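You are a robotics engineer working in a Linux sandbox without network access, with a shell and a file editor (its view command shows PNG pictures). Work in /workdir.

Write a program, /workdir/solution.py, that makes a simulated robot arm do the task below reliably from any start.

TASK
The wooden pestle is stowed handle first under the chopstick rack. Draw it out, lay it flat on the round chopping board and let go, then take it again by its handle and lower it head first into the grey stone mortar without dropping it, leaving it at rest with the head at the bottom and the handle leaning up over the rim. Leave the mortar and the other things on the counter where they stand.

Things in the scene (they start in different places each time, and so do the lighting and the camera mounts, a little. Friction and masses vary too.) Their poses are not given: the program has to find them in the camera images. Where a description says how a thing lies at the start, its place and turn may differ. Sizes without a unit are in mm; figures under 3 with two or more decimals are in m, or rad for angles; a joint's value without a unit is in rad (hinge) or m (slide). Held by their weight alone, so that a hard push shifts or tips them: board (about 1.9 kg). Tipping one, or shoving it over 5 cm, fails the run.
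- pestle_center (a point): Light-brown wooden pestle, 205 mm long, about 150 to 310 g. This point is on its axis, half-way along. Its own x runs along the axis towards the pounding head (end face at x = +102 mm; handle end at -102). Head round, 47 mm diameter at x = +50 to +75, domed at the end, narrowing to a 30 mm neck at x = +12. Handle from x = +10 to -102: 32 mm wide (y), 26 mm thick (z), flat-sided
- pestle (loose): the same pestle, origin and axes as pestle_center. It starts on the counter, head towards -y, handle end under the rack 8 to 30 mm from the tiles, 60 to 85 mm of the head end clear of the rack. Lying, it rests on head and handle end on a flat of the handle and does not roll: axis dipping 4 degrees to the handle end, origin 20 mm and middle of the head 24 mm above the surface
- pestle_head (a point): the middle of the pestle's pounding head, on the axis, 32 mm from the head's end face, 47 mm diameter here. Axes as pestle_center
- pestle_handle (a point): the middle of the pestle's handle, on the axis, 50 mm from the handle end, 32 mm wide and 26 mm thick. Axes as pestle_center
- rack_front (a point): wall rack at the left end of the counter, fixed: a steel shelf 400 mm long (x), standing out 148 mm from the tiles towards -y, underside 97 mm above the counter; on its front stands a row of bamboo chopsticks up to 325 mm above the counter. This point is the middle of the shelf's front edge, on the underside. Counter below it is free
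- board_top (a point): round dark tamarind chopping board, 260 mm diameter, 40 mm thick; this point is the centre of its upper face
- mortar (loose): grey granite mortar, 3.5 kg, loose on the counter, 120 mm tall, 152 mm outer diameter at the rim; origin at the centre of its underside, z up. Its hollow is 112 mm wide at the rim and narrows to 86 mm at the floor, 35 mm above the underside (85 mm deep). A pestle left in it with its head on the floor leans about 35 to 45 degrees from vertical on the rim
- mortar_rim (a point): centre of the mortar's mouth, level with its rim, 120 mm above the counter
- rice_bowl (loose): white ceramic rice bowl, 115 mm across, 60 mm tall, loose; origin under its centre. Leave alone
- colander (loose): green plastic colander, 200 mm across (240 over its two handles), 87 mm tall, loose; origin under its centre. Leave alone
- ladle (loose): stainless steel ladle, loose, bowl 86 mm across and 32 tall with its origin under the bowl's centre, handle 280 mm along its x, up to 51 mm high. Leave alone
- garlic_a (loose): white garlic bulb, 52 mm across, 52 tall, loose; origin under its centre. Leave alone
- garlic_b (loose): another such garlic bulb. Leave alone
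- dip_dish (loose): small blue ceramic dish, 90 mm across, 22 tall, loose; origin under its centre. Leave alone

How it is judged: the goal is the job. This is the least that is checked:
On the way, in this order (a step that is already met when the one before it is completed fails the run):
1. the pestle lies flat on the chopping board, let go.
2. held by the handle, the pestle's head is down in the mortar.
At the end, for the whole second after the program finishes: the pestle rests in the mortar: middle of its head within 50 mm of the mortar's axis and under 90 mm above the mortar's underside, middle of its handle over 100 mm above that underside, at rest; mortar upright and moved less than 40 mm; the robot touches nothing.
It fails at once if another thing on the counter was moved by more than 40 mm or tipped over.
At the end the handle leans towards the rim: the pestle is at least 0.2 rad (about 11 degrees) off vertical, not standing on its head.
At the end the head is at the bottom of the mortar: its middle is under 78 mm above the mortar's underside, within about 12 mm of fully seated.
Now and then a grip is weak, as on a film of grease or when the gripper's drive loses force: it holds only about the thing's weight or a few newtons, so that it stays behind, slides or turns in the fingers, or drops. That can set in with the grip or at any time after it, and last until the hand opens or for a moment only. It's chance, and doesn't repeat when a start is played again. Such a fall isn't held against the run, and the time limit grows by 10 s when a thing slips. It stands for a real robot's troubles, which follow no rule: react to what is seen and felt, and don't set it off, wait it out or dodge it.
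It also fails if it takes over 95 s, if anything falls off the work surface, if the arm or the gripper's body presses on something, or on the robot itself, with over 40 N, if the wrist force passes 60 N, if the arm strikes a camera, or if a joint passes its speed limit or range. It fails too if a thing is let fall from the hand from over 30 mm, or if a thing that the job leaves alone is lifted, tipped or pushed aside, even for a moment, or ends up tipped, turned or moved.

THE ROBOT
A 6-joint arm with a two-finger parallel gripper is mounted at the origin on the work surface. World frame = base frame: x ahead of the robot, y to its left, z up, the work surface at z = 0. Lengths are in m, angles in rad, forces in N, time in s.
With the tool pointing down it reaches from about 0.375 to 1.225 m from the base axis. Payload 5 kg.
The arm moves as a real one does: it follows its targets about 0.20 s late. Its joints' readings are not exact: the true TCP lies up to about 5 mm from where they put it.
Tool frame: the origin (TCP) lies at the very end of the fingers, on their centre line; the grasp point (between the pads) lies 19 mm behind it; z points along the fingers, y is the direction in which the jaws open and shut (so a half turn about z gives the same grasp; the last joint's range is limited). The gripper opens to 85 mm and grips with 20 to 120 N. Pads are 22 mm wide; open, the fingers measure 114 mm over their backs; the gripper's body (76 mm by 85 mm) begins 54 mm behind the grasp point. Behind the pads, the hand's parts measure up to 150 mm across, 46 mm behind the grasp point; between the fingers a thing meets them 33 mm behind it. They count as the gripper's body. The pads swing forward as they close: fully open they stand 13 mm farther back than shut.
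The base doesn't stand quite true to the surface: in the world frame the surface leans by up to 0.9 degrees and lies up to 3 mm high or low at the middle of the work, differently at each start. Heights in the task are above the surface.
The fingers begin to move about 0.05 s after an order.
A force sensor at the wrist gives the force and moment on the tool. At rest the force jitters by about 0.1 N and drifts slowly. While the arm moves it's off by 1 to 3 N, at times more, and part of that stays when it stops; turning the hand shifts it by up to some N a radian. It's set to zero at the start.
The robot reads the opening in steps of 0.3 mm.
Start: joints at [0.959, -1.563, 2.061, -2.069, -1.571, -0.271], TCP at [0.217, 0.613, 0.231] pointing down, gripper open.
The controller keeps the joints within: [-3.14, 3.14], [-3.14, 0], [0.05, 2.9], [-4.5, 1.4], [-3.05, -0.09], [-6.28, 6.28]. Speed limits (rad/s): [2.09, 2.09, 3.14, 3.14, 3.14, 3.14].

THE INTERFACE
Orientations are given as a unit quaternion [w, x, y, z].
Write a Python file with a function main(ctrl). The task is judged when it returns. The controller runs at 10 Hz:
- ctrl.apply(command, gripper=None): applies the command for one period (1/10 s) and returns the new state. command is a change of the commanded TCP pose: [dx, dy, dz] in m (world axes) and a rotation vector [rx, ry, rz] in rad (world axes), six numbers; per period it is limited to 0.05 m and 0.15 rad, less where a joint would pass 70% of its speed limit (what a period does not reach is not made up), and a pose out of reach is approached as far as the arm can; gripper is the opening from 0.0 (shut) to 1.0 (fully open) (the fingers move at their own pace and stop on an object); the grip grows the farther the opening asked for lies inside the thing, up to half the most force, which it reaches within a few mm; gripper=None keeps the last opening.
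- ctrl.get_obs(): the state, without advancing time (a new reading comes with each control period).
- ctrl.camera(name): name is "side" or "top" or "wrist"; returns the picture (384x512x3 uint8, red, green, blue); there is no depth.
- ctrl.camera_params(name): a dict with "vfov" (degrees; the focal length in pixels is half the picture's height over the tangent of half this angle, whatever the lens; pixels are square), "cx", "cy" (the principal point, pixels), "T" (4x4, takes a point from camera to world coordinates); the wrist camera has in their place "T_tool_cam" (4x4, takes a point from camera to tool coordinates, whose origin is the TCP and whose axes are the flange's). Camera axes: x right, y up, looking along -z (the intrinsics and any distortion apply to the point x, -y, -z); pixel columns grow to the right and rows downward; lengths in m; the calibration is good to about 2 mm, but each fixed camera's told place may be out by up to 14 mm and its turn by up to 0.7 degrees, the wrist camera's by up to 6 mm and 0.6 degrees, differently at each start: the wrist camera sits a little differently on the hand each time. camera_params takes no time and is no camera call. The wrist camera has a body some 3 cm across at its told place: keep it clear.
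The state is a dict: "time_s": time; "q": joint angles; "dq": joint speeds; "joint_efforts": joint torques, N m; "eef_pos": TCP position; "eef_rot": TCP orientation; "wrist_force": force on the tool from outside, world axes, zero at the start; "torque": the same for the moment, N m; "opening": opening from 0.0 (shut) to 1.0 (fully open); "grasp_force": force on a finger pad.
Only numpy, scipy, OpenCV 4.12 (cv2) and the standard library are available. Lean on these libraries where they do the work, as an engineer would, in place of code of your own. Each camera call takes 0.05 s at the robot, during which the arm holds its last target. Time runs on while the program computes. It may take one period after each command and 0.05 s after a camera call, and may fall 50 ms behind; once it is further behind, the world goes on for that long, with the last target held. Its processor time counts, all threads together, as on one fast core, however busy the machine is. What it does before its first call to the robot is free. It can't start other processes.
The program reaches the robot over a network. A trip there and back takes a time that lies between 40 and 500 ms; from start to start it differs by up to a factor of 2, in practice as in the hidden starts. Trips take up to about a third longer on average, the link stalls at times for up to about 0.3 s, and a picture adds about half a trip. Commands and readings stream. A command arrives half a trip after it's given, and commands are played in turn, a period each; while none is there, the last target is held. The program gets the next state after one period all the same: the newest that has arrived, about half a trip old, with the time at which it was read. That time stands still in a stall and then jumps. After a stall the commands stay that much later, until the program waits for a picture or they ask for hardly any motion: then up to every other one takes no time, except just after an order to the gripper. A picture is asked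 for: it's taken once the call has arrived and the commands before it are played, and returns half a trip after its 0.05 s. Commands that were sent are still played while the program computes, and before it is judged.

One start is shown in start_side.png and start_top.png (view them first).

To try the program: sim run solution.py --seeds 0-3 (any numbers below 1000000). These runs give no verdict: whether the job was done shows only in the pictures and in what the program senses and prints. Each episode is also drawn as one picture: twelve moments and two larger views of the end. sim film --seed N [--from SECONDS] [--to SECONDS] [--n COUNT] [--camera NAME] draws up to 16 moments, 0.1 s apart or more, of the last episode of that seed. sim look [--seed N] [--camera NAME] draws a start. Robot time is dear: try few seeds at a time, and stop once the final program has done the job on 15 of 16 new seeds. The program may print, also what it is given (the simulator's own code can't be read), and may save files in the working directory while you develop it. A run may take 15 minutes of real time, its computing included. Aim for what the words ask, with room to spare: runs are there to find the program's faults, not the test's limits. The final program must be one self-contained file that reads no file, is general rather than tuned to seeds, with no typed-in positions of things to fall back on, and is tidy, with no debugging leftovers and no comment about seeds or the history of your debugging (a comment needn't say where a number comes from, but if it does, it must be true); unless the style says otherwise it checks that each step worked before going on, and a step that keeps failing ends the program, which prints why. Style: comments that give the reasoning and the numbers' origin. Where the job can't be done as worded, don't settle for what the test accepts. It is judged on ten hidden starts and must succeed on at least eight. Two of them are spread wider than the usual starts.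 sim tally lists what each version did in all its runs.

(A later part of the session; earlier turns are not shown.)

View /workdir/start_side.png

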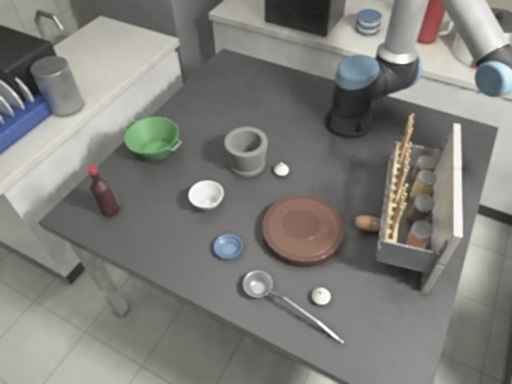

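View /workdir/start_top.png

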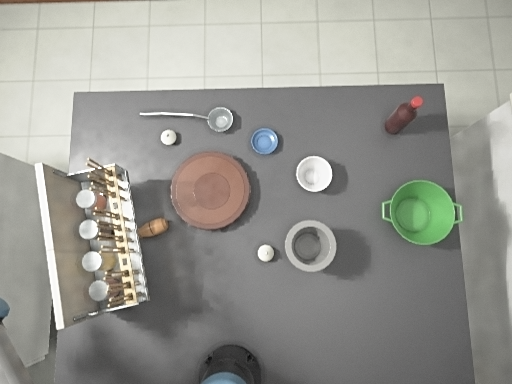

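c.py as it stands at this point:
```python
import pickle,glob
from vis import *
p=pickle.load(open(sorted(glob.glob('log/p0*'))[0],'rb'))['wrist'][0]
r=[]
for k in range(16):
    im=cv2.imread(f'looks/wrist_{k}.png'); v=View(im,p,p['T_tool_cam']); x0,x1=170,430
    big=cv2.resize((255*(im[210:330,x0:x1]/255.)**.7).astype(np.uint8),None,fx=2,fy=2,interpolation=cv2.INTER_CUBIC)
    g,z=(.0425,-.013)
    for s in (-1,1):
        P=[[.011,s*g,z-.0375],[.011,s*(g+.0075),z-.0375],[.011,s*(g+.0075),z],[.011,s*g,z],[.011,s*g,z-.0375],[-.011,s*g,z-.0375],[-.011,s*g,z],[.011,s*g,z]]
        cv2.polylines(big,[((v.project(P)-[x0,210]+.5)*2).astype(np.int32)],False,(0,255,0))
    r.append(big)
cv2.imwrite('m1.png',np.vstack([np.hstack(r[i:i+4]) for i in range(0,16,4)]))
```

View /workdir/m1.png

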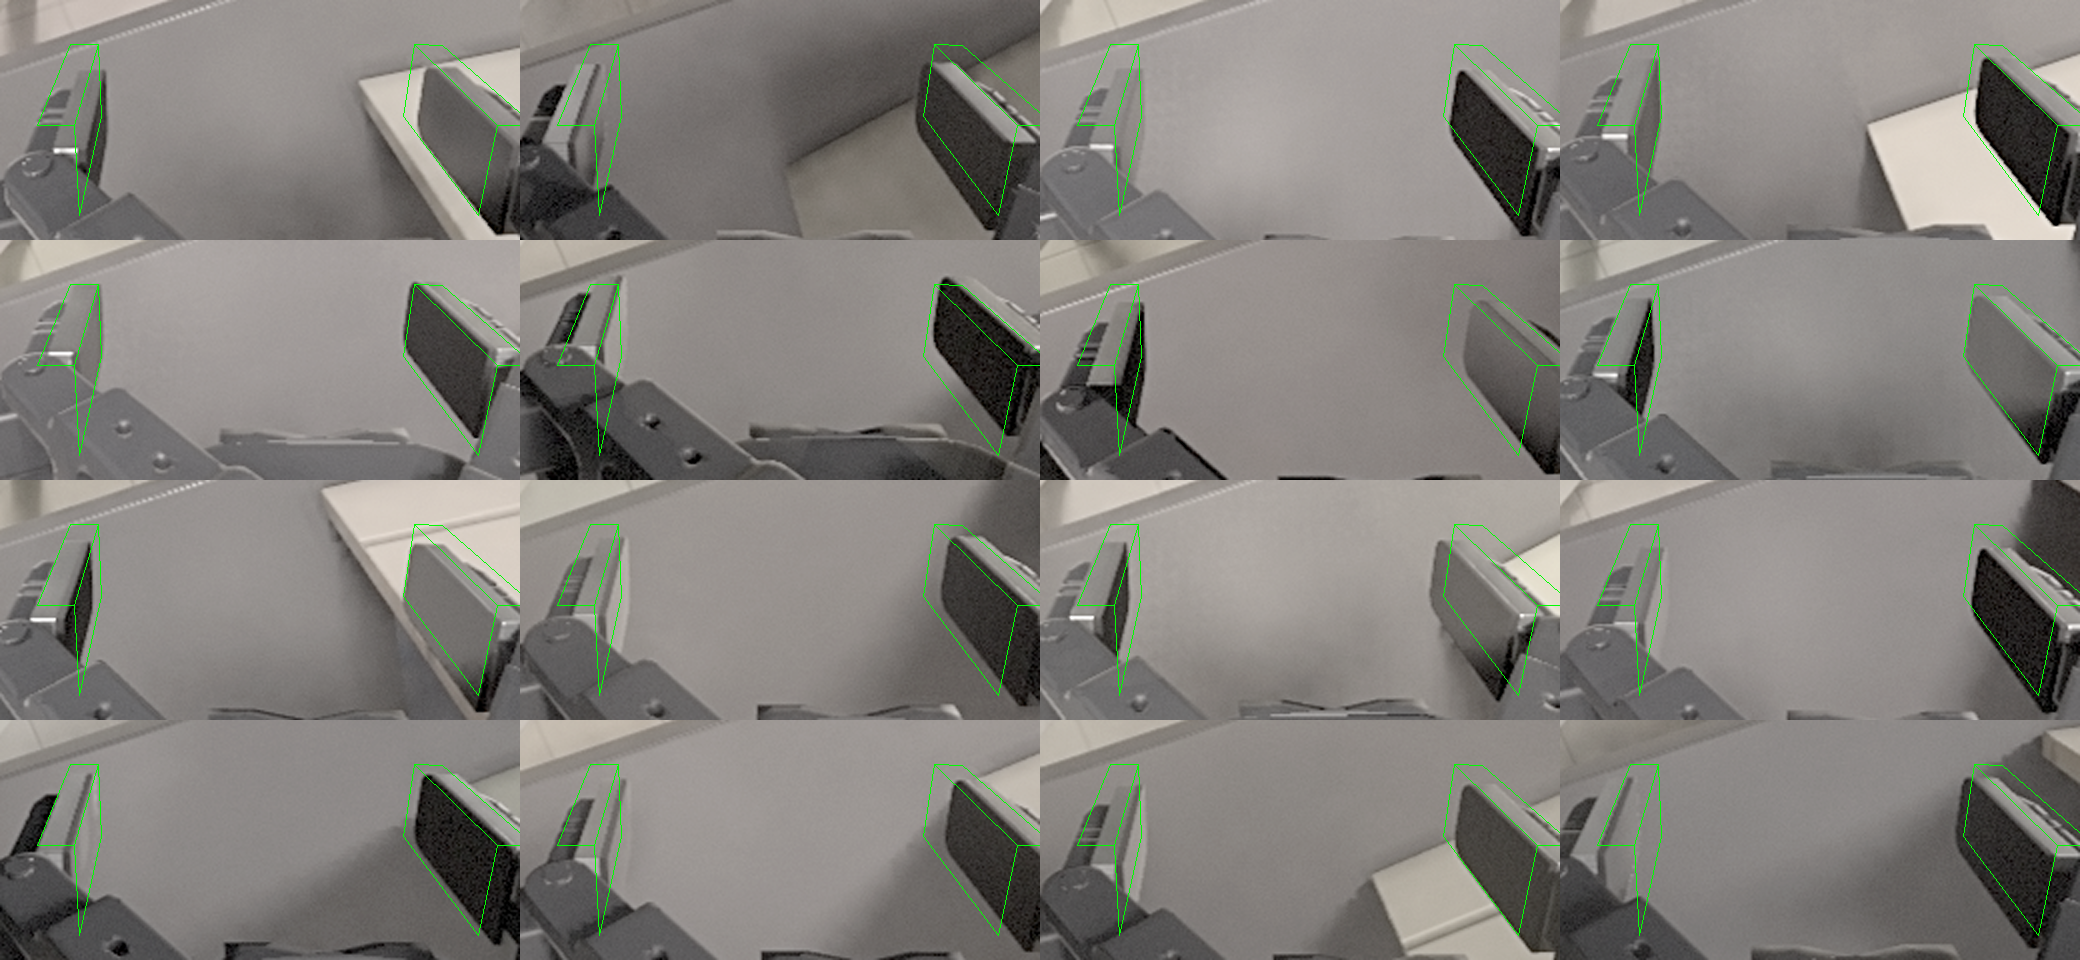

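```bash
cd /workdir; cat > part1.py <<'E'
import cv2
import numpy as np
from scipy.optimize import least_squares
from scipy.spatial.transform import Rotation
from scipy.stats import qmc

cv2.setNumThreads(1)
MM = 1e-3
DEG = np.pi / 180
UP = np.array([0.0, 0.0, 1.0])

# ---------------------------------------------------------------- geometry --


def pose(position=(0, 0, 0), yaw=0.0, pitch=0.0, roll=0.0):
    """4x4 pose. Its x axis heads towards yaw and dips by pitch."""
    T = np.eye(4)
    T[:3, :3] = Rotation.from_euler("ZYX", [yaw, pitch, roll]).as_matrix()
    T[:3, 3] = position
    return T


def twist(d):
    """4x4 pose from a shift d[:3] and a rotation vector d[3:]."""
    T = pose(d[:3])
    T[:3, :3] = Rotation.from_rotvec(d[3:]).as_matrix()
    return T


def apply(T, points):
    return np.asarray(points) @ T[:3, :3].T + T[:3, 3]


def yaw_of(T):
    return np.arctan2(T[1, 0], T[0, 0])


def dip_of(T):
    return -np.arcsin(np.clip(T[2, 0], -1, 1))


def circle(radius, z, n=48):
    a = np.linspace(0, 2 * np.pi, n, endpoint=False)
    return np.c_[radius * np.cos(a), radius * np.sin(a), np.full(n, z)] * MM


def box(xs, ys, zs):
    return np.array([(x, y, z) for x in xs for y in ys for z in zs]) * MM


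HEAD_PROFILE = [(102.5, 12.5), (92, 21), (75, 23.5), (50, 23.5), (12, 15)]
PESTLE = [np.vstack([circle(r, x, 32)[:, [2, 0, 1]] for x, r in HEAD_PROFILE]),
          np.vstack([box((-102.5, 10), (-16, 16), (-9, 9)), box((-102.5, 10), (-12, 12), (-13, 13))])]
BOARD = [np.vstack([circle(125, 0), circle(129.3, -5), circle(129.3, -35)])]
MORTAR_RIM = [circle(75.6, 0), circle(55.7, 0)]
OPEN_PADS = [box((-11, 11), (s * 42.5, s * 49.5), (-13, -50)) for s in (-1, 1)]


def hand_hulls(opening, pads=True):
    """Convex pieces, in tool coordinates, that cover what the hand hides."""
    gap, tip = 42.5 * opening, -13 * opening ** 2.5
    hulls = [box((-40, 40), (-45, 45), (-70, -95))]
    for s in (-1, 1):
        hulls.append(np.vstack([box((-20, 20), (s * gap, s * (gap + 25)), (tip - 42,)),
                                box((-20, 20), (s * 5, s * 78), (-80,))]))
        hulls.append(box((-9, 9), (s * (gap + 7), s * (gap + 18)), (tip - 10, tip - 50)))
        if pads:
            hulls.append(box((-11, 11), (s * gap, s * (gap + 7)), (tip, tip - 50)))
    return hulls

# ------------------------------------------------------------------ vision --


def disc(radius):
    return cv2.getStructuringElement(cv2.MORPH_ELLIPSE, (2 * radius + 1,) * 2)


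def ramp(x, zero, one):
    return np.clip((x - zero) / (one - zero), 0, 1)


def pixels(image, uv):
    """Bilinear samples of an image at an (n, m, 2) array of pixel positions."""
    return cv2.remap(image, uv.astype(np.float32), None, cv2.INTER_LINEAR)


class View:
    """One picture together with the pose T of the camera that took it."""

    def __init__(self, image, params, T):
        self.T = T
        self.focal = image.shape[0] / 2 / np.tan(params["vfov"] * DEG / 2)
        self.centre = np.array([params["cx"], params["cy"]])
        self.rgb = cv2.GaussianBlur(image.astype(np.float32) / 255, (0, 0), 0.7)
        hsv = cv2.cvtColor(self.rgb, cv2.COLOR_RGB2HSV)
        self.hue, self.sat = (hsv[..., 0] + 180) % 360 - 180, hsv[..., 1].copy()
        self.clear = np.zeros(image.shape[:2], np.uint8)
        self.clear[4:-4, 4:-4] = 1

    def project(self, points):
        q = (np.asarray(points) - self.T[:3, 3]) @ self.T[:3, :3]
        return self.centre + self.focal * q[..., :2] * [1, -1] / np.maximum(-q[..., 2:], 0.01)

    def hide(self, hulls, margin):
        """Mark what lies behind these convex pieces, and margin pixels more, as unseen."""
        for points in hulls:
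            hull = cv2.convexHull(self.project(points).astype(np.int32))
            cv2.fillConvexPoly(self.clear, hull, 0)
            cv2.polylines(self.clear, [hull], True, 0, 2 * margin + 1)

    def wood(self):
        """0..1 map of anything brown: the counter and the hand are grey."""
        return ramp(self.sat, 0.15, 0.30) * (np.abs(self.hue - 25) < 35) * ramp(self.rgb[..., 0], 0.1, 0.2)

    def pestle(self, board_hue):
        """0..1 map of the pestle's wood, whose hue is about 10 degrees yellower than the board's."""
        return self.wood() * ramp(self.hue - board_hue, 2, 6)


def outline(view, parts, T, solid):
    """Points every 4 pixels on the outline of convex parts at pose T: their place on the
    model and the outward normal in the picture. Parts of a solid hide each other."""
    flat = [view.project(apply(T, p)).astype(np.float32) for p in parts]
    order = [cv2.convexHull(uv, returnPoints=False)[:, 0] for uv in flat]
    points, normals = [], []
    for k, (part, uv, ring) in enumerate(zip(parts, flat, order)):
        ring = np.r_[ring, ring[0]]
        side = np.diff(uv[ring], axis=0)
        length = np.linalg.norm(side, axis=1) + 1e-6
        run = np.r_[0, np.cumsum(length)]
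        at = np.arange(0, run[-1], max(4, run[-1] / 200))
        i = np.searchsorted(run, at, side="right") - 1
        share = ((at - run[i]) / length[i])[:, None]
        P = part[ring[i]] * (1 - share) + part[ring[i + 1]] * share
        seen = view.project(apply(T, P))
        keep = pixels(view.clear, seen[None])[0] > 0
        for j in range(len(parts)):
            if solid and j != k:
                hull = flat[j][order[j]]
                keep &= np.array([cv2.pointPolygonTest(hull, tuple(p), True) < -1 for p in seen])
        points.append(P[keep])
        normals.append((side[i] * [-1, 1] / length[i, None])[keep, ::-1])
    return np.vstack(points), np.vstack(normals)


def edge_strength(inner, outer):
    """Colour step between two samples, relative to their brightness so that shade counts alike."""
    step = inner - outer
    return np.sqrt(np.einsum("...k,...k", step, step)) / ((inner + outer)[..., 1] + 0.3)


TRIALS = 2 * qmc.Sobol(6, seed=1).random(1024) - 1


def fit(views, tints, parts, guess, spread, solid=True):
    """Fit a model's outline to the edges in one or more views.

    spread says how far the guess may be out along and about its own axes; tints are 0..1
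    maps (or None) that are high on the thing. A shrinking search finds the outline, robust
    least squares then settles it to a fraction of a pixel. Returns the pose and the share
    of the visible outline that lies on an edge with the thing's tint inside."""
    spread = np.maximum(spread, 1e-6)
    x = np.zeros(6)                                  # in units of spread

    def placed(x):
        return guess @ twist(x * spread)

    def outlines():
        found = [(v, t, *outline(v, parts, placed(x), solid)) for v, t in zip(views, tints)]
        return [f for f in found if len(f[2]) >= 8]

    for width, gap in ((1, 3), (0.5, 2.5), (0.25, 2), (0.12, 1.5)):
        trials = np.vstack([np.zeros(6), TRIALS * width])
        score = -0.02 * ((x + trials) ** 2).sum(1)
        for view, tint, P, normal in outlines():
            thin = slice(None, None, len(P) // 80 + 1)
            P, normal = P[thin], normal[thin].astype(np.float32)
            uv = view.project(apply(placed(x), P))
            slope = np.array([view.project(apply(placed(x + 0.1 * e), P)) - uv for e in np.eye(6)]) / 0.1
            moved = (uv + np.tensordot(trials, slope, 1)).astype(np.float32)
            inner, outer = moved - gap * normal, moved + gap * normal
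            strength = edge_strength(pixels(view.rgb, inner), pixels(view.rgb, outer))
            score += (strength / (strength + 0.1)).mean(1)
            if tint is not None:
                score += (pixels(tint, inner - 2 * normal) - pixels(tint, outer + 2 * normal)).mean(1)
        x = x + trials[np.argmax(score)]

    for reach in (4, 3, 2):
        offsets = np.arange(-reach, reach + 0.01, 0.25)
        edges = []
        for view, tint, P, normal in outlines():
            uv = view.project(apply(placed(x), P))
            line = uv[:, None] + offsets[:, None] * normal[:, None]
            strength = edge_strength(pixels(view.rgb, line - normal[:, None]), pixels(view.rgb, line + normal[:, None]))
            peak = np.argmax(strength * np.exp(-0.5 * (offsets / reach) ** 2), axis=1)
            weight = ramp(strength[np.arange(len(P)), peak], 0.01, 0.06)
            if tint is not None:
                weight *= ramp(pixels(tint, (uv - 4 * normal)[None])[0], 0, 0.3)
            edges.append((view, P, normal, uv + offsets[peak, None] * normal, weight))
        if not edges:
            return guess, 0.0

        def misses(x):
            T = placed(x)
            return np.concatenate([((v.project(apply(T, P)) - e) * n).sum(1) for v, P, n, e, _ in edges])

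        weight = np.concatenate([e[4] for e in edges])
        x = least_squares(lambda x: np.r_[weight * misses(x), np.tile(0.4 * x, 10)], x,
                          loss="cauchy", f_scale=0.8, max_nfev=8).x
    return placed(x), float(np.mean((np.abs(misses(x)) < 1.3) & (weight > 0.3)))
E
cat > t1.py <<'E'
from part1 import *
import pickle,glob,time
np.set_printoptions(precision=4,suppress=True,linewidth=200)
def tcp(o):
    T=pose(o['eef_pos']);T[:3,:3]=Rotation.from_quat(o['eef_rot'],scalar_first=True).as_matrix();return T
def draw(v,parts,T,solid=True,sc=2):
    im=cv2.resize((v.rgb[...,::-1]**.8*255).astype(np.uint8),None,fx=sc,fy=sc,interpolation=cv2.INTER_CUBIC)
    im[cv2.resize(v.clear,None,fx=sc,fy=sc)==0,0]|=64
    P,n=outline(v,parts,T,solid)
    if len(P):
      for p,q in zip((v.project(apply(T,P))+.5)*sc,n): cv2.line(im,tuple(p.astype(int)),tuple((p+q*2).astype(int)),(0,255,0))
    return im
if __name__=='__main__':
  out=[]
  for f,(b,m,h,psi) in zip(sorted(glob.glob('log/p1*'))[-2:],[([.512,.022],[.53,-.302],[.4592,.2708,.024],-2.343),([.56,.068],[.502,-.224],[.5191,.2764,.024],-1.2056)]):
    L,S=pickle.load(open(f,'rb')); D={l[0]:l for l in L}
    _,_,im,p,o=D['board2']; C=p['T_tool_cam']; v=View(im,p,C); v.hide(hand_hulls(1,False),4)
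    t=time.process_time();T,q=fit([v],[None],OPEN_PADS,pose(),np.array([7,7,7,0,0,0])*MM);print('pads',T[:3,3],q,time.process_time()-t)
    ims=[draw(v,OPEN_PADS,T,sc=4)[800:1568,700:1724]]
    C2=np.linalg.inv(T)@C
    def V(tag,C=C2):
        _,_,im,p,o=D[tag];v=View(im,p,tcp(o)@C);v.hide([apply(tcp(o),x) for x in hand_hulls(o['opening'])],3);return v
    for tags in [['board'],['board2'],['far'],['board','board2'],['board','board2','far','near','mortar']]:
        vs=[V(x) for x in tags];t=time.process_time()
        B,q=fit(vs,[x.wood() for x in vs],BOARD,pose(b+[.04]),np.array([25,25,12,0,0,0])*MM);print(tags,B[:3,3],q,time.process_time()-t)
    v=V('board2');bh=np.median(v.hue[v.wood()>.9]);print('hue',bh)
    vs=[V('mortar')];M,q=fit(vs,[None],MORTAR_RIM,pose(m+[.12]),np.array([25,25,12,0,0,0])*MM,False);print('mortar',M[:3,3],q)
    ims.append(draw(vs[0],MORTAR_RIM,M,False))
    for tags in [['far'],['near'],['far','near'],['board','far','near']]:
        vs=[V(x) for x in tags];t=time.process_time()
        P,q=fit(vs,[x.pestle(bh) for x in vs],[x-[.07,0,0] for x in PESTLE],pose(h,psi,-4*DEG),np.array([.025,.025,.008,0,0,.2]));print(tags,P[:3,3],yaw_of(P)/DEG,q,time.process_time()-t)
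    ims.append(draw(vs[-1],[x-[.07,0,0] for x in PESTLE],P,sc=4)[500:1268,600:1624])
    out.append(np.vstack(ims))
  cv2.imwrite('m1.png',np.hstack(out))
E
python3 t1.py
```

View /workdir/m1.png

```text
pads [0. 0. 0.] 0.0 0.032678495999999946
['board'] [0.5018 0.0255 0.0454] 0.9921259842519685 0.04490931399999987
['board2'] [0.5032 0.0264 0.0434] 0.990990990990991 0.027191723999999695
['far'] [0.5064 0.0253 0.0466] 0.9069767441860465 0.026567355999999265
['board', 'board2'] [0.5025 0.0257 0.0434] 0.9623430962343096 0.09336424199999982
['board', 'board2', 'far', 'near', 'mortar'] [0.5026 0.026  0.0442] 0.901060070671378 0.07038380000000011
hue 17.8266
mortar [ 0.5169 -0.3023  0.1201] 0.8962264150943396
['far'] [0.4512 0.2695 0.0344] -132.74164941955584 0.9743589743589743 0.027091894999999866
['near'] [0.4525 0.27   0.0332] -132.3407271381795 1.0 0.025942458999999474
['far', 'near'] [0.4527 0.2707 0.0325] -132.50840016686303 0.9733333333333334 0.056395078999999626
['board', 'far', 'near'] [0.4527 0.2707 0.0325] -132.50840016686303 0.9733333333333334 0.09307873600000072
pads [0. 0. 0.] 0.0 0.003154031000001112
['board'] [0.5813 0.0555 0.0415] 0.9290780141843972 0.04038217299999758
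['board2'] [0.5818 0.055  0.0418] 1.0 0.039080939000001536
['far'] [0.5792 0.0546 0.0476] 1.0 0.025110466000000997
['board', 'board2'] [0.5817 0.0553 0.042 ] 0.9923954372623575 0.06210765700000209
['board', 'board2', 'far', 'near', 'mortar'] [0.5817 0.0556 0.0422] 0.9330985915492958 0.07939089200000282
hue 17.091675
mortar [ 0.515  -0.2429  0.1243] 0.9234234234234234
['far'] [0.5424 0.2575 0.0337] -65.59993901967681 1.0 0.033099849999999265
['near'] [0.5416 0.2596 0.0306] -65.78007502948026 1.0 0.04364626699999974
['far', 'near'] [0.5418 0.259  0.0314] -65.55708903642842 0.989247311827957 0.06411668300000173
['board', 'far', 'near'] [0.5418 0.259  0.0314] -65.55708903642842 0.989247311827957 0.06576514300000014
```

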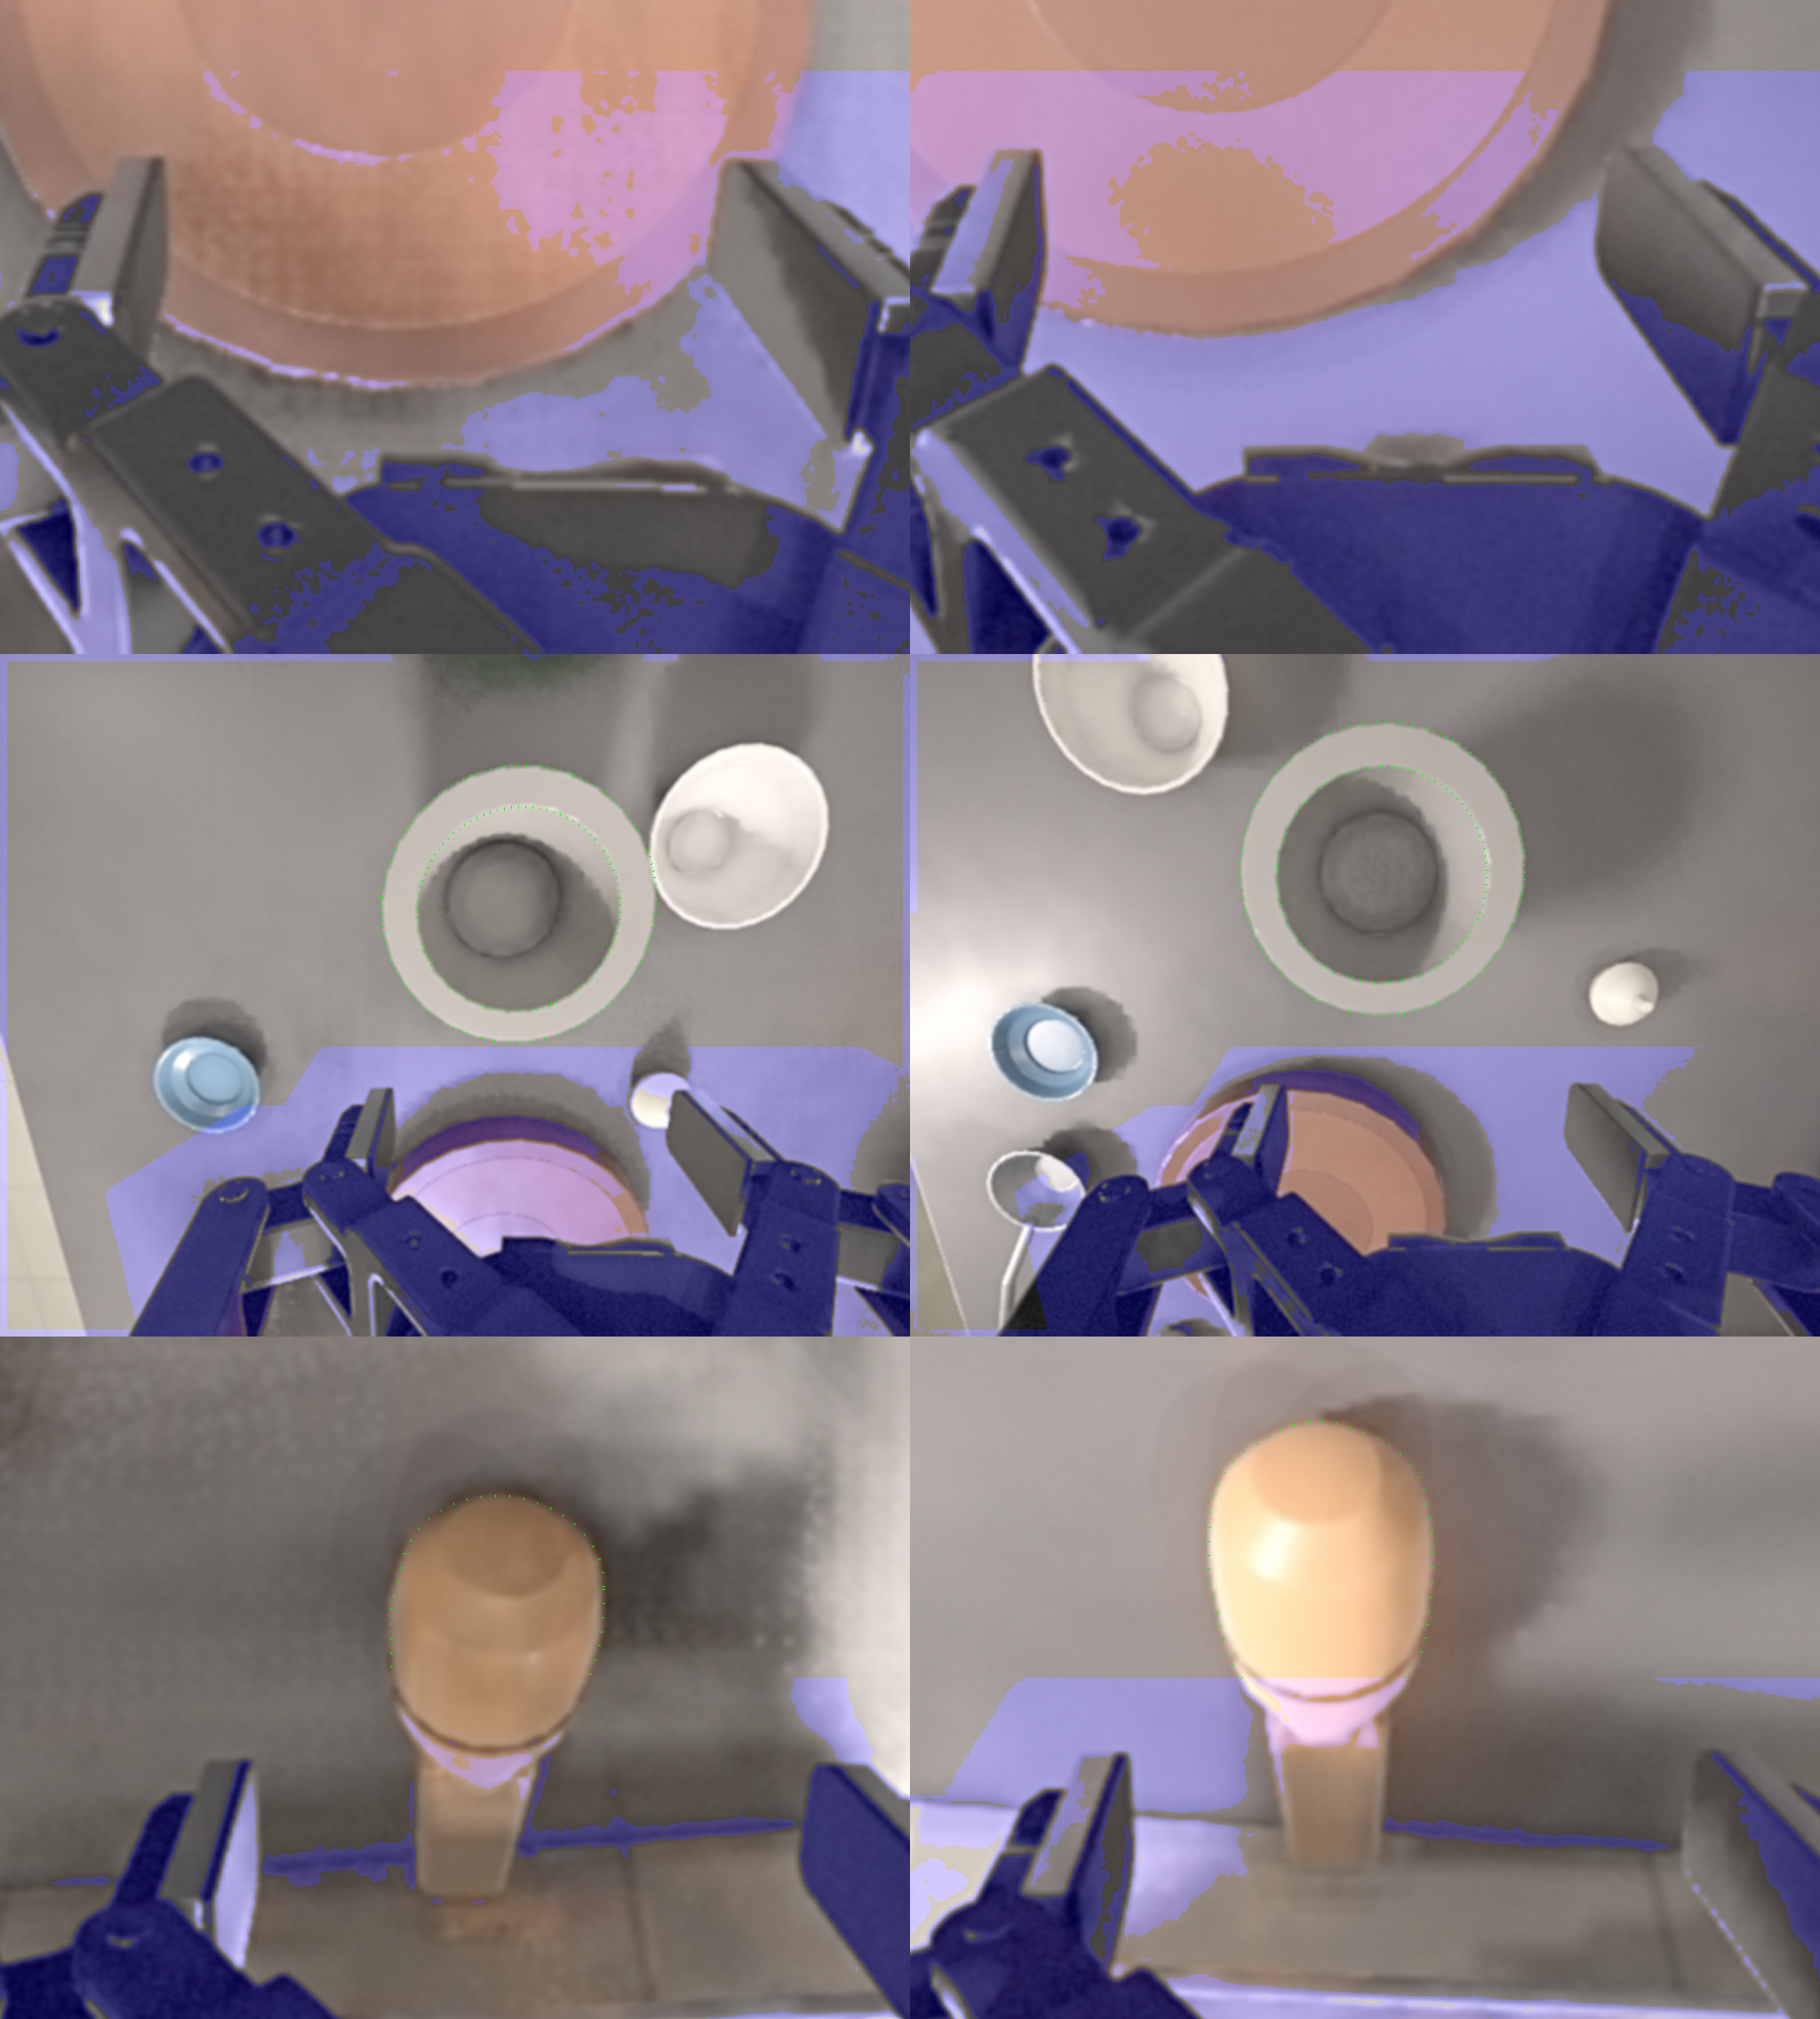

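```bash
cd /workdir; python3 - <<'E'
s=open('part1.py').read()
s=s.replace("hulls = [box((-40, 40), (-45, 45), (-70, -95))]","hulls = [box((-20, 20), (-45, 45), (-85, -120))]")
s=s.replace("""box((-20, 20), (s * gap, s * (gap + 25)), (tip - 42,)),
                                box((-20, 20), (s * 5, s * 78), (-80,))""","""box((-14, 14), (s * (gap + 2), s * (gap + 30)), (tip - 42,)),
                                box((-20, 20), (s * 8, s * 70), (-95,))""")
open('part1.py','w').write(s)
s=open('t1.py').read()
s=s.replace("    v=V('board2');bh","""    tags=['board','board2','far','near','mortar']
    E=[]
    for x in tags:
        v=V(x);Bi,q=fit([v],[v.wood()],BOARD,B,np.array([8,8,8,0,0,0])*MM);P,n=outline(v,BOARD,Bi,True)
        if q>.5:E.append((v,tcp(D[x][4]),P,n,v.project(apply(Bi,P))))
    def res(x):
        r=[x[:3]/.004,x[3:6]/.006,x[9:]/.01]
        for v,H,P,n,e in E:
            v.T=H@pose(x[:3])@C@twist(np.r_[0,0,0,x[3:6]]);r.append(((v.project(apply(B@twist(np.r_[x[6:11],0]),P))-e)*n).sum(1))
        return np.concatenate(r)
    r=least_squares(res,np.zeros(11));print('bundle cam',r.x[:6],'board',B[:3,3]+r.x[6:9],r.x[9:],np.std(r.fun))
    v=V('board2');bh""")
open('t1.py','w').write(s)
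E
python3 t1.py
```

View /workdir/m1.png

```text
pads [-0.0063  0.0012 -0.0014] 0.8055555555555556 0.045436684000000005
['board'] [0.503  0.0193 0.044 ] 0.9937106918238994 0.02978200199999992
['board2'] [0.5045 0.02   0.0446] 0.9937888198757764 0.02630181399999998
['far'] [0.5033 0.021  0.0425] 0.8809523809523809 0.025820772999999964
['board', 'board2'] [0.5037 0.0196 0.0444] 0.98125 0.06897724999999988
['board', 'board2', 'far', 'near', 'mortar'] [0.5036 0.0197 0.0442] 0.9243902439024391 0.09792428600000003
bundle cam [ 0.0098  0.0071  0.     -0.0267  0.0115  0.0052] board [0.4986 0.0242 0.0462] [ 0.0345 -0.0205] 0.41534732565730076
hue 17.8266
mortar [ 0.5181 -0.3086  0.1186] 0.8962264150943396
['far'] [0.4499 0.2667 0.0281] -132.56991826168434 0.9649122807017544 0.02894430899999989
['near'] [0.4505 0.2665 0.0278] -132.32703112992382 0.9444444444444444 0.03360149000000012
['far', 'near'] [0.4506 0.267  0.0274] -132.40028739606342 0.9689922480620154 0.048505916999999954
['board', 'far', 'near'] [0.4509 0.2674 0.0269] -132.41428965926673 0.9518072289156626 0.06654421399999988
pads [-0.0019 -0.0037 -0.003 ] 0.8292682926829268 0.030182541999999923
['board'] [0.5791 0.0542 0.0421] 0.9938271604938271 0.029919261999999947
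['board2'] [0.5787 0.0531 0.041 ] 0.9882352941176471 0.030176851000000227
['far'] [0.5759 0.053  0.0445] 1.0 0.020744010000000035
['board', 'board2'] [0.5789 0.0536 0.0415] 0.9789156626506024 0.050829031000000136
['board', 'board2', 'far', 'near', 'mortar'] [0.5785 0.0531 0.0408] 0.914572864321608 0.1685114139999997
bundle cam [ 0.0088 -0.0144 -0.0008 -0.0145 -0.0112 -0.008 ] board [0.5921 0.0512 0.0462] [ 0.0281 -0.003 ] 0.42570203816799024
hue 17.091675
mortar [ 0.5113 -0.2447  0.1212] 0.9279279279279279
['far'] [0.5392 0.2556 0.0314] -65.47788872112704 0.9836065573770492 0.04131349499999981
['near'] [0.5383 0.2575 0.0282] -65.56102005133246 0.9493670886075949 0.031863191999999874
['far', 'near'] [0.5383 0.2575 0.0283] -65.55192613854574 0.9571428571428572 0.06265770199999965
['board', 'far', 'near'] [0.5386 0.2572 0.0288] -65.55191848505893 0.9836956521739131 0.09184103099999952
```

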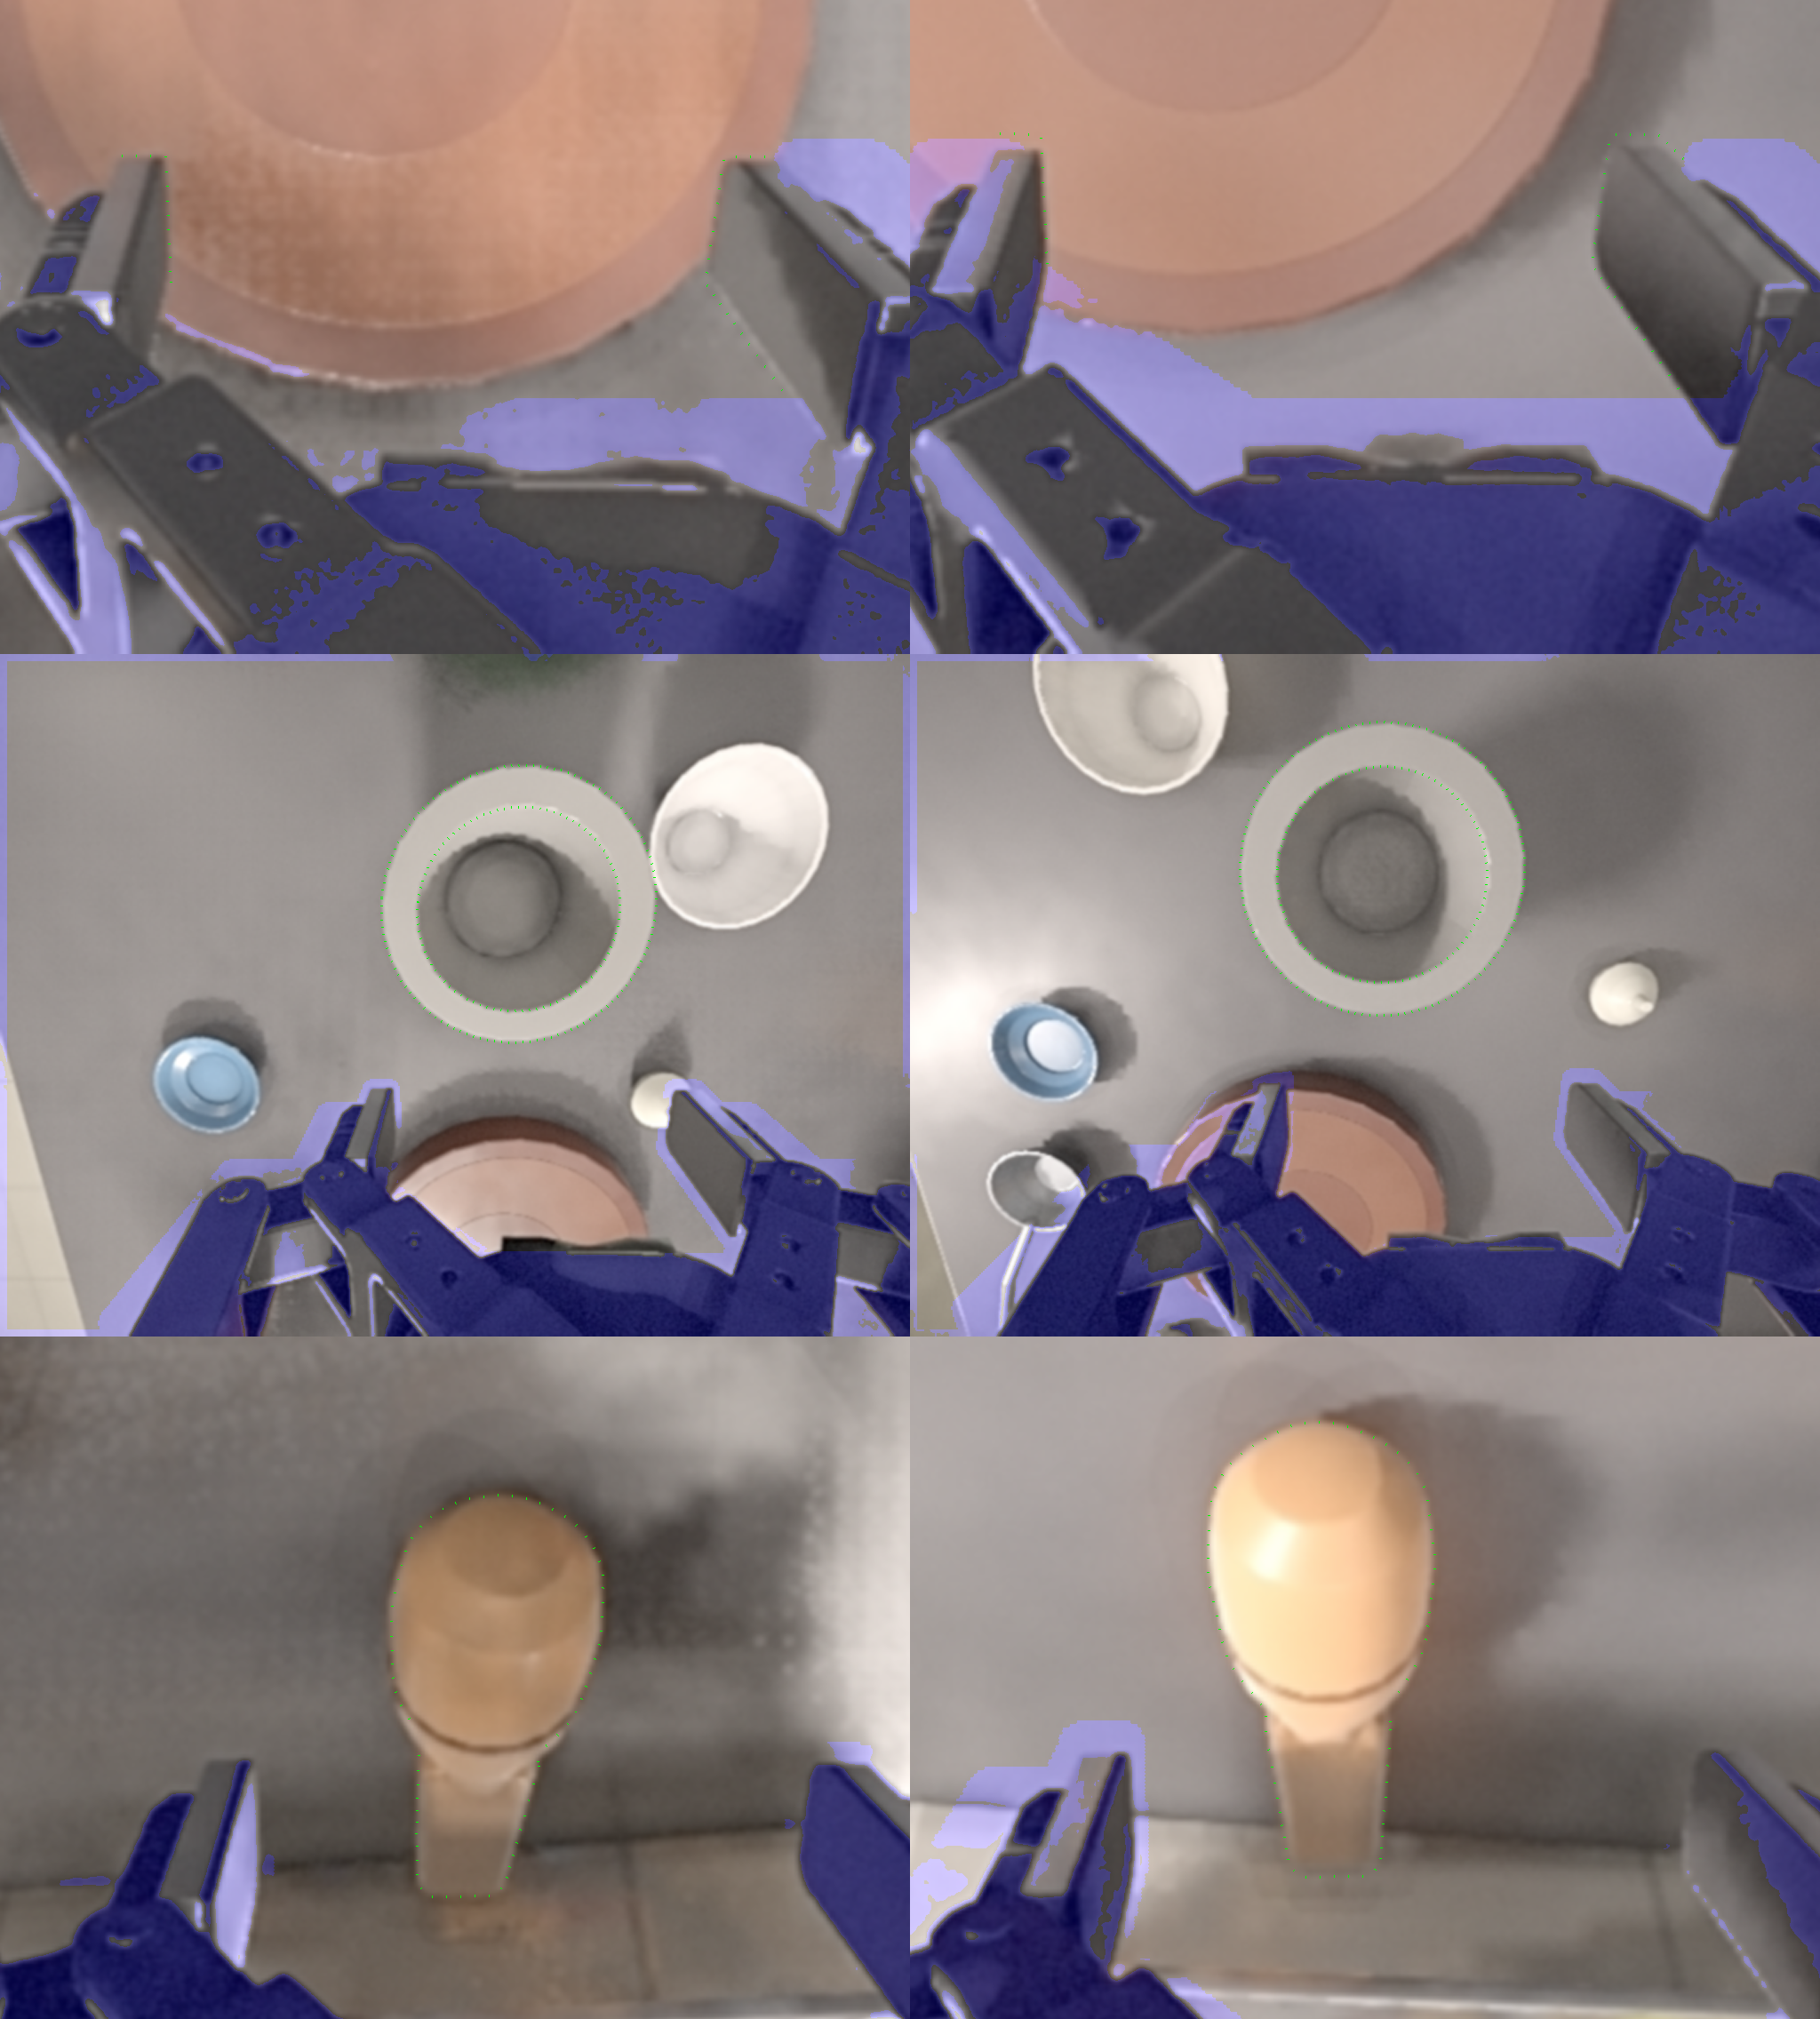

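```bash
cd /workdir; cat > c.py <<'E'
import cv2,numpy as np
# straightness of the counter edge in the start wrist pictures
for k in range(8):
    g=cv2.GaussianBlur(cv2.imread(f'looks/wrist_{k}.png',0).astype(np.float32),(0,0),1)
    gy=-cv2.Sobel(g,-1,0,1); xs=np.arange(120,505,2); pts=[]
    for x in xs:
        y0=int(250-(x-120)*.335); lo=y0-25; c=gy[lo:y0+25,x]; i=np.argmax(c[1:-1])+1
        pts.append((x,lo+i+.5*(c[i-1]-c[i+1])/(c[i-1]-2*c[i]+c[i+1])))
    pts=np.array(pts); ok=np.ones(len(pts),bool)
    for t in (8,4,2,1,.7):
        p=np.polyfit((pts[ok,0]-312)/192,pts[ok,1],2); ok=abs(np.polyval(p,(pts[:,0]-312)/192)-pts[:,1])<t
        if ok.sum()<10: break
    print(k,p,ok.mean())
# floor tile joints
im=cv2.imread('looks/wrist_3.png'); cv2.imwrite('m1.png',cv2.resize(im,None,fx=3,fy=3,interpolation=cv2.INTER_CUBIC))
r=[]
for k in (3,7,8,12):
    im=cv2.imread(f'looks/wrist_{k}.png')[225:335,350:440]; r.append(cv2.resize((255*(im/255.)**.6).astype(np.uint8),None,fx=5.5,fy=5.5,interpolation=cv2.INTER_CUBIC))
cv2.imwrite('m2.png',np.hstack(r))
E
python3 c.py
```

View /workdir/m1.png

View /workdir/m2.png

```text
0 [ -0.19370073 -64.21274766 190.30217973] 0.9067357512953368
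1 [ 3.36393840e-02 -6.48700789e+01  1.87863603e+02] 0.6994818652849741
2 [-4.71555889e-02 -6.17371511e+01  1.90488284e+02] 0.9222797927461139
3 [-3.35396258e-02 -6.27864424e+01  1.85913593e+02] 0.927461139896373
4 [-3.64127204e-02 -6.53124326e+01  1.85694830e+02] 0.9222797927461139
5 [ 4.90094311e-02 -6.24953559e+01  1.85210488e+02] 0.9430051813471503
6 [ -8.35218877 -65.65089074 189.79784389] 0.37305699481865284
7 [-8.90568429e-02 -6.39835901e+01  1.88692514e+02] 0.9378238341968912
```

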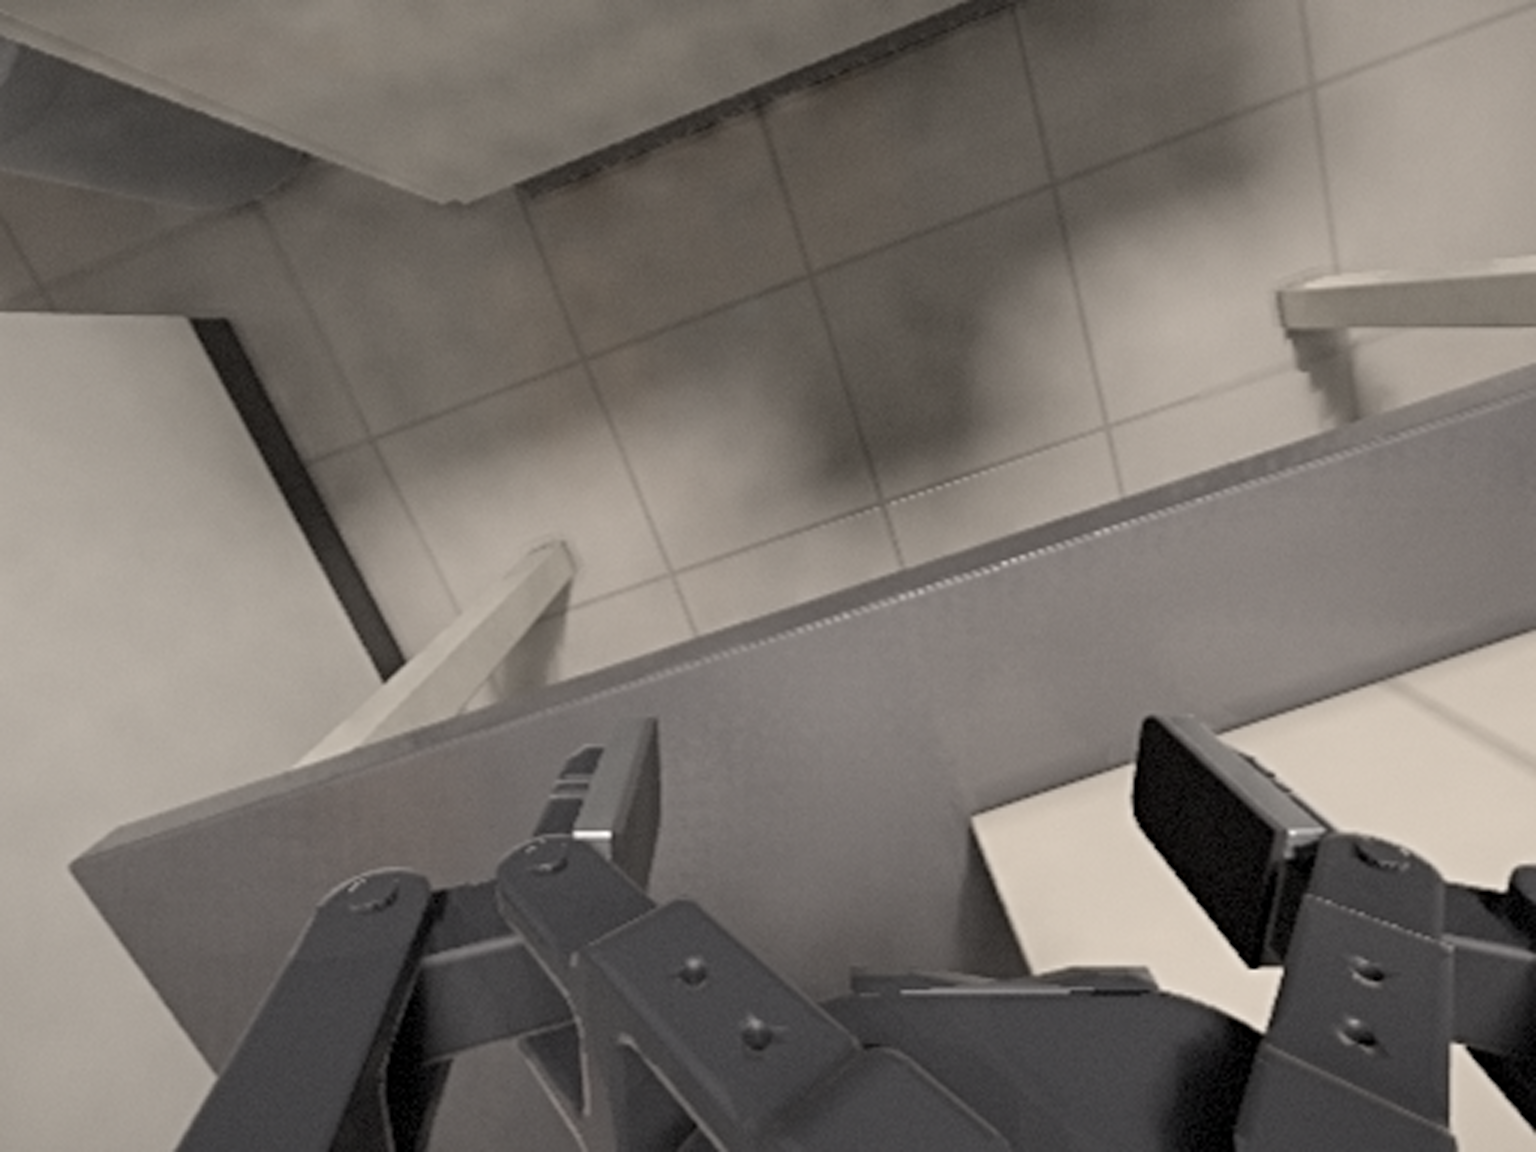

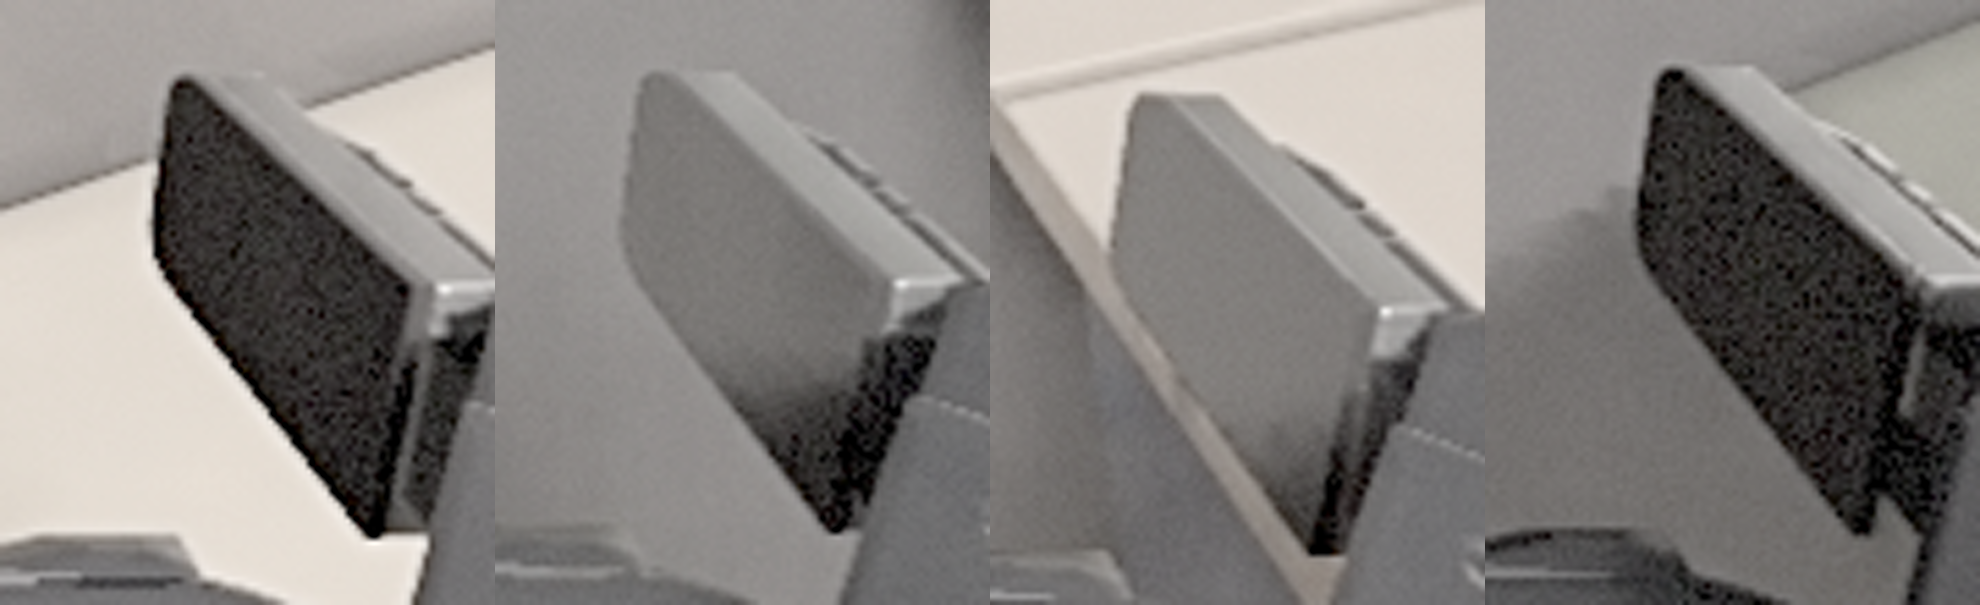

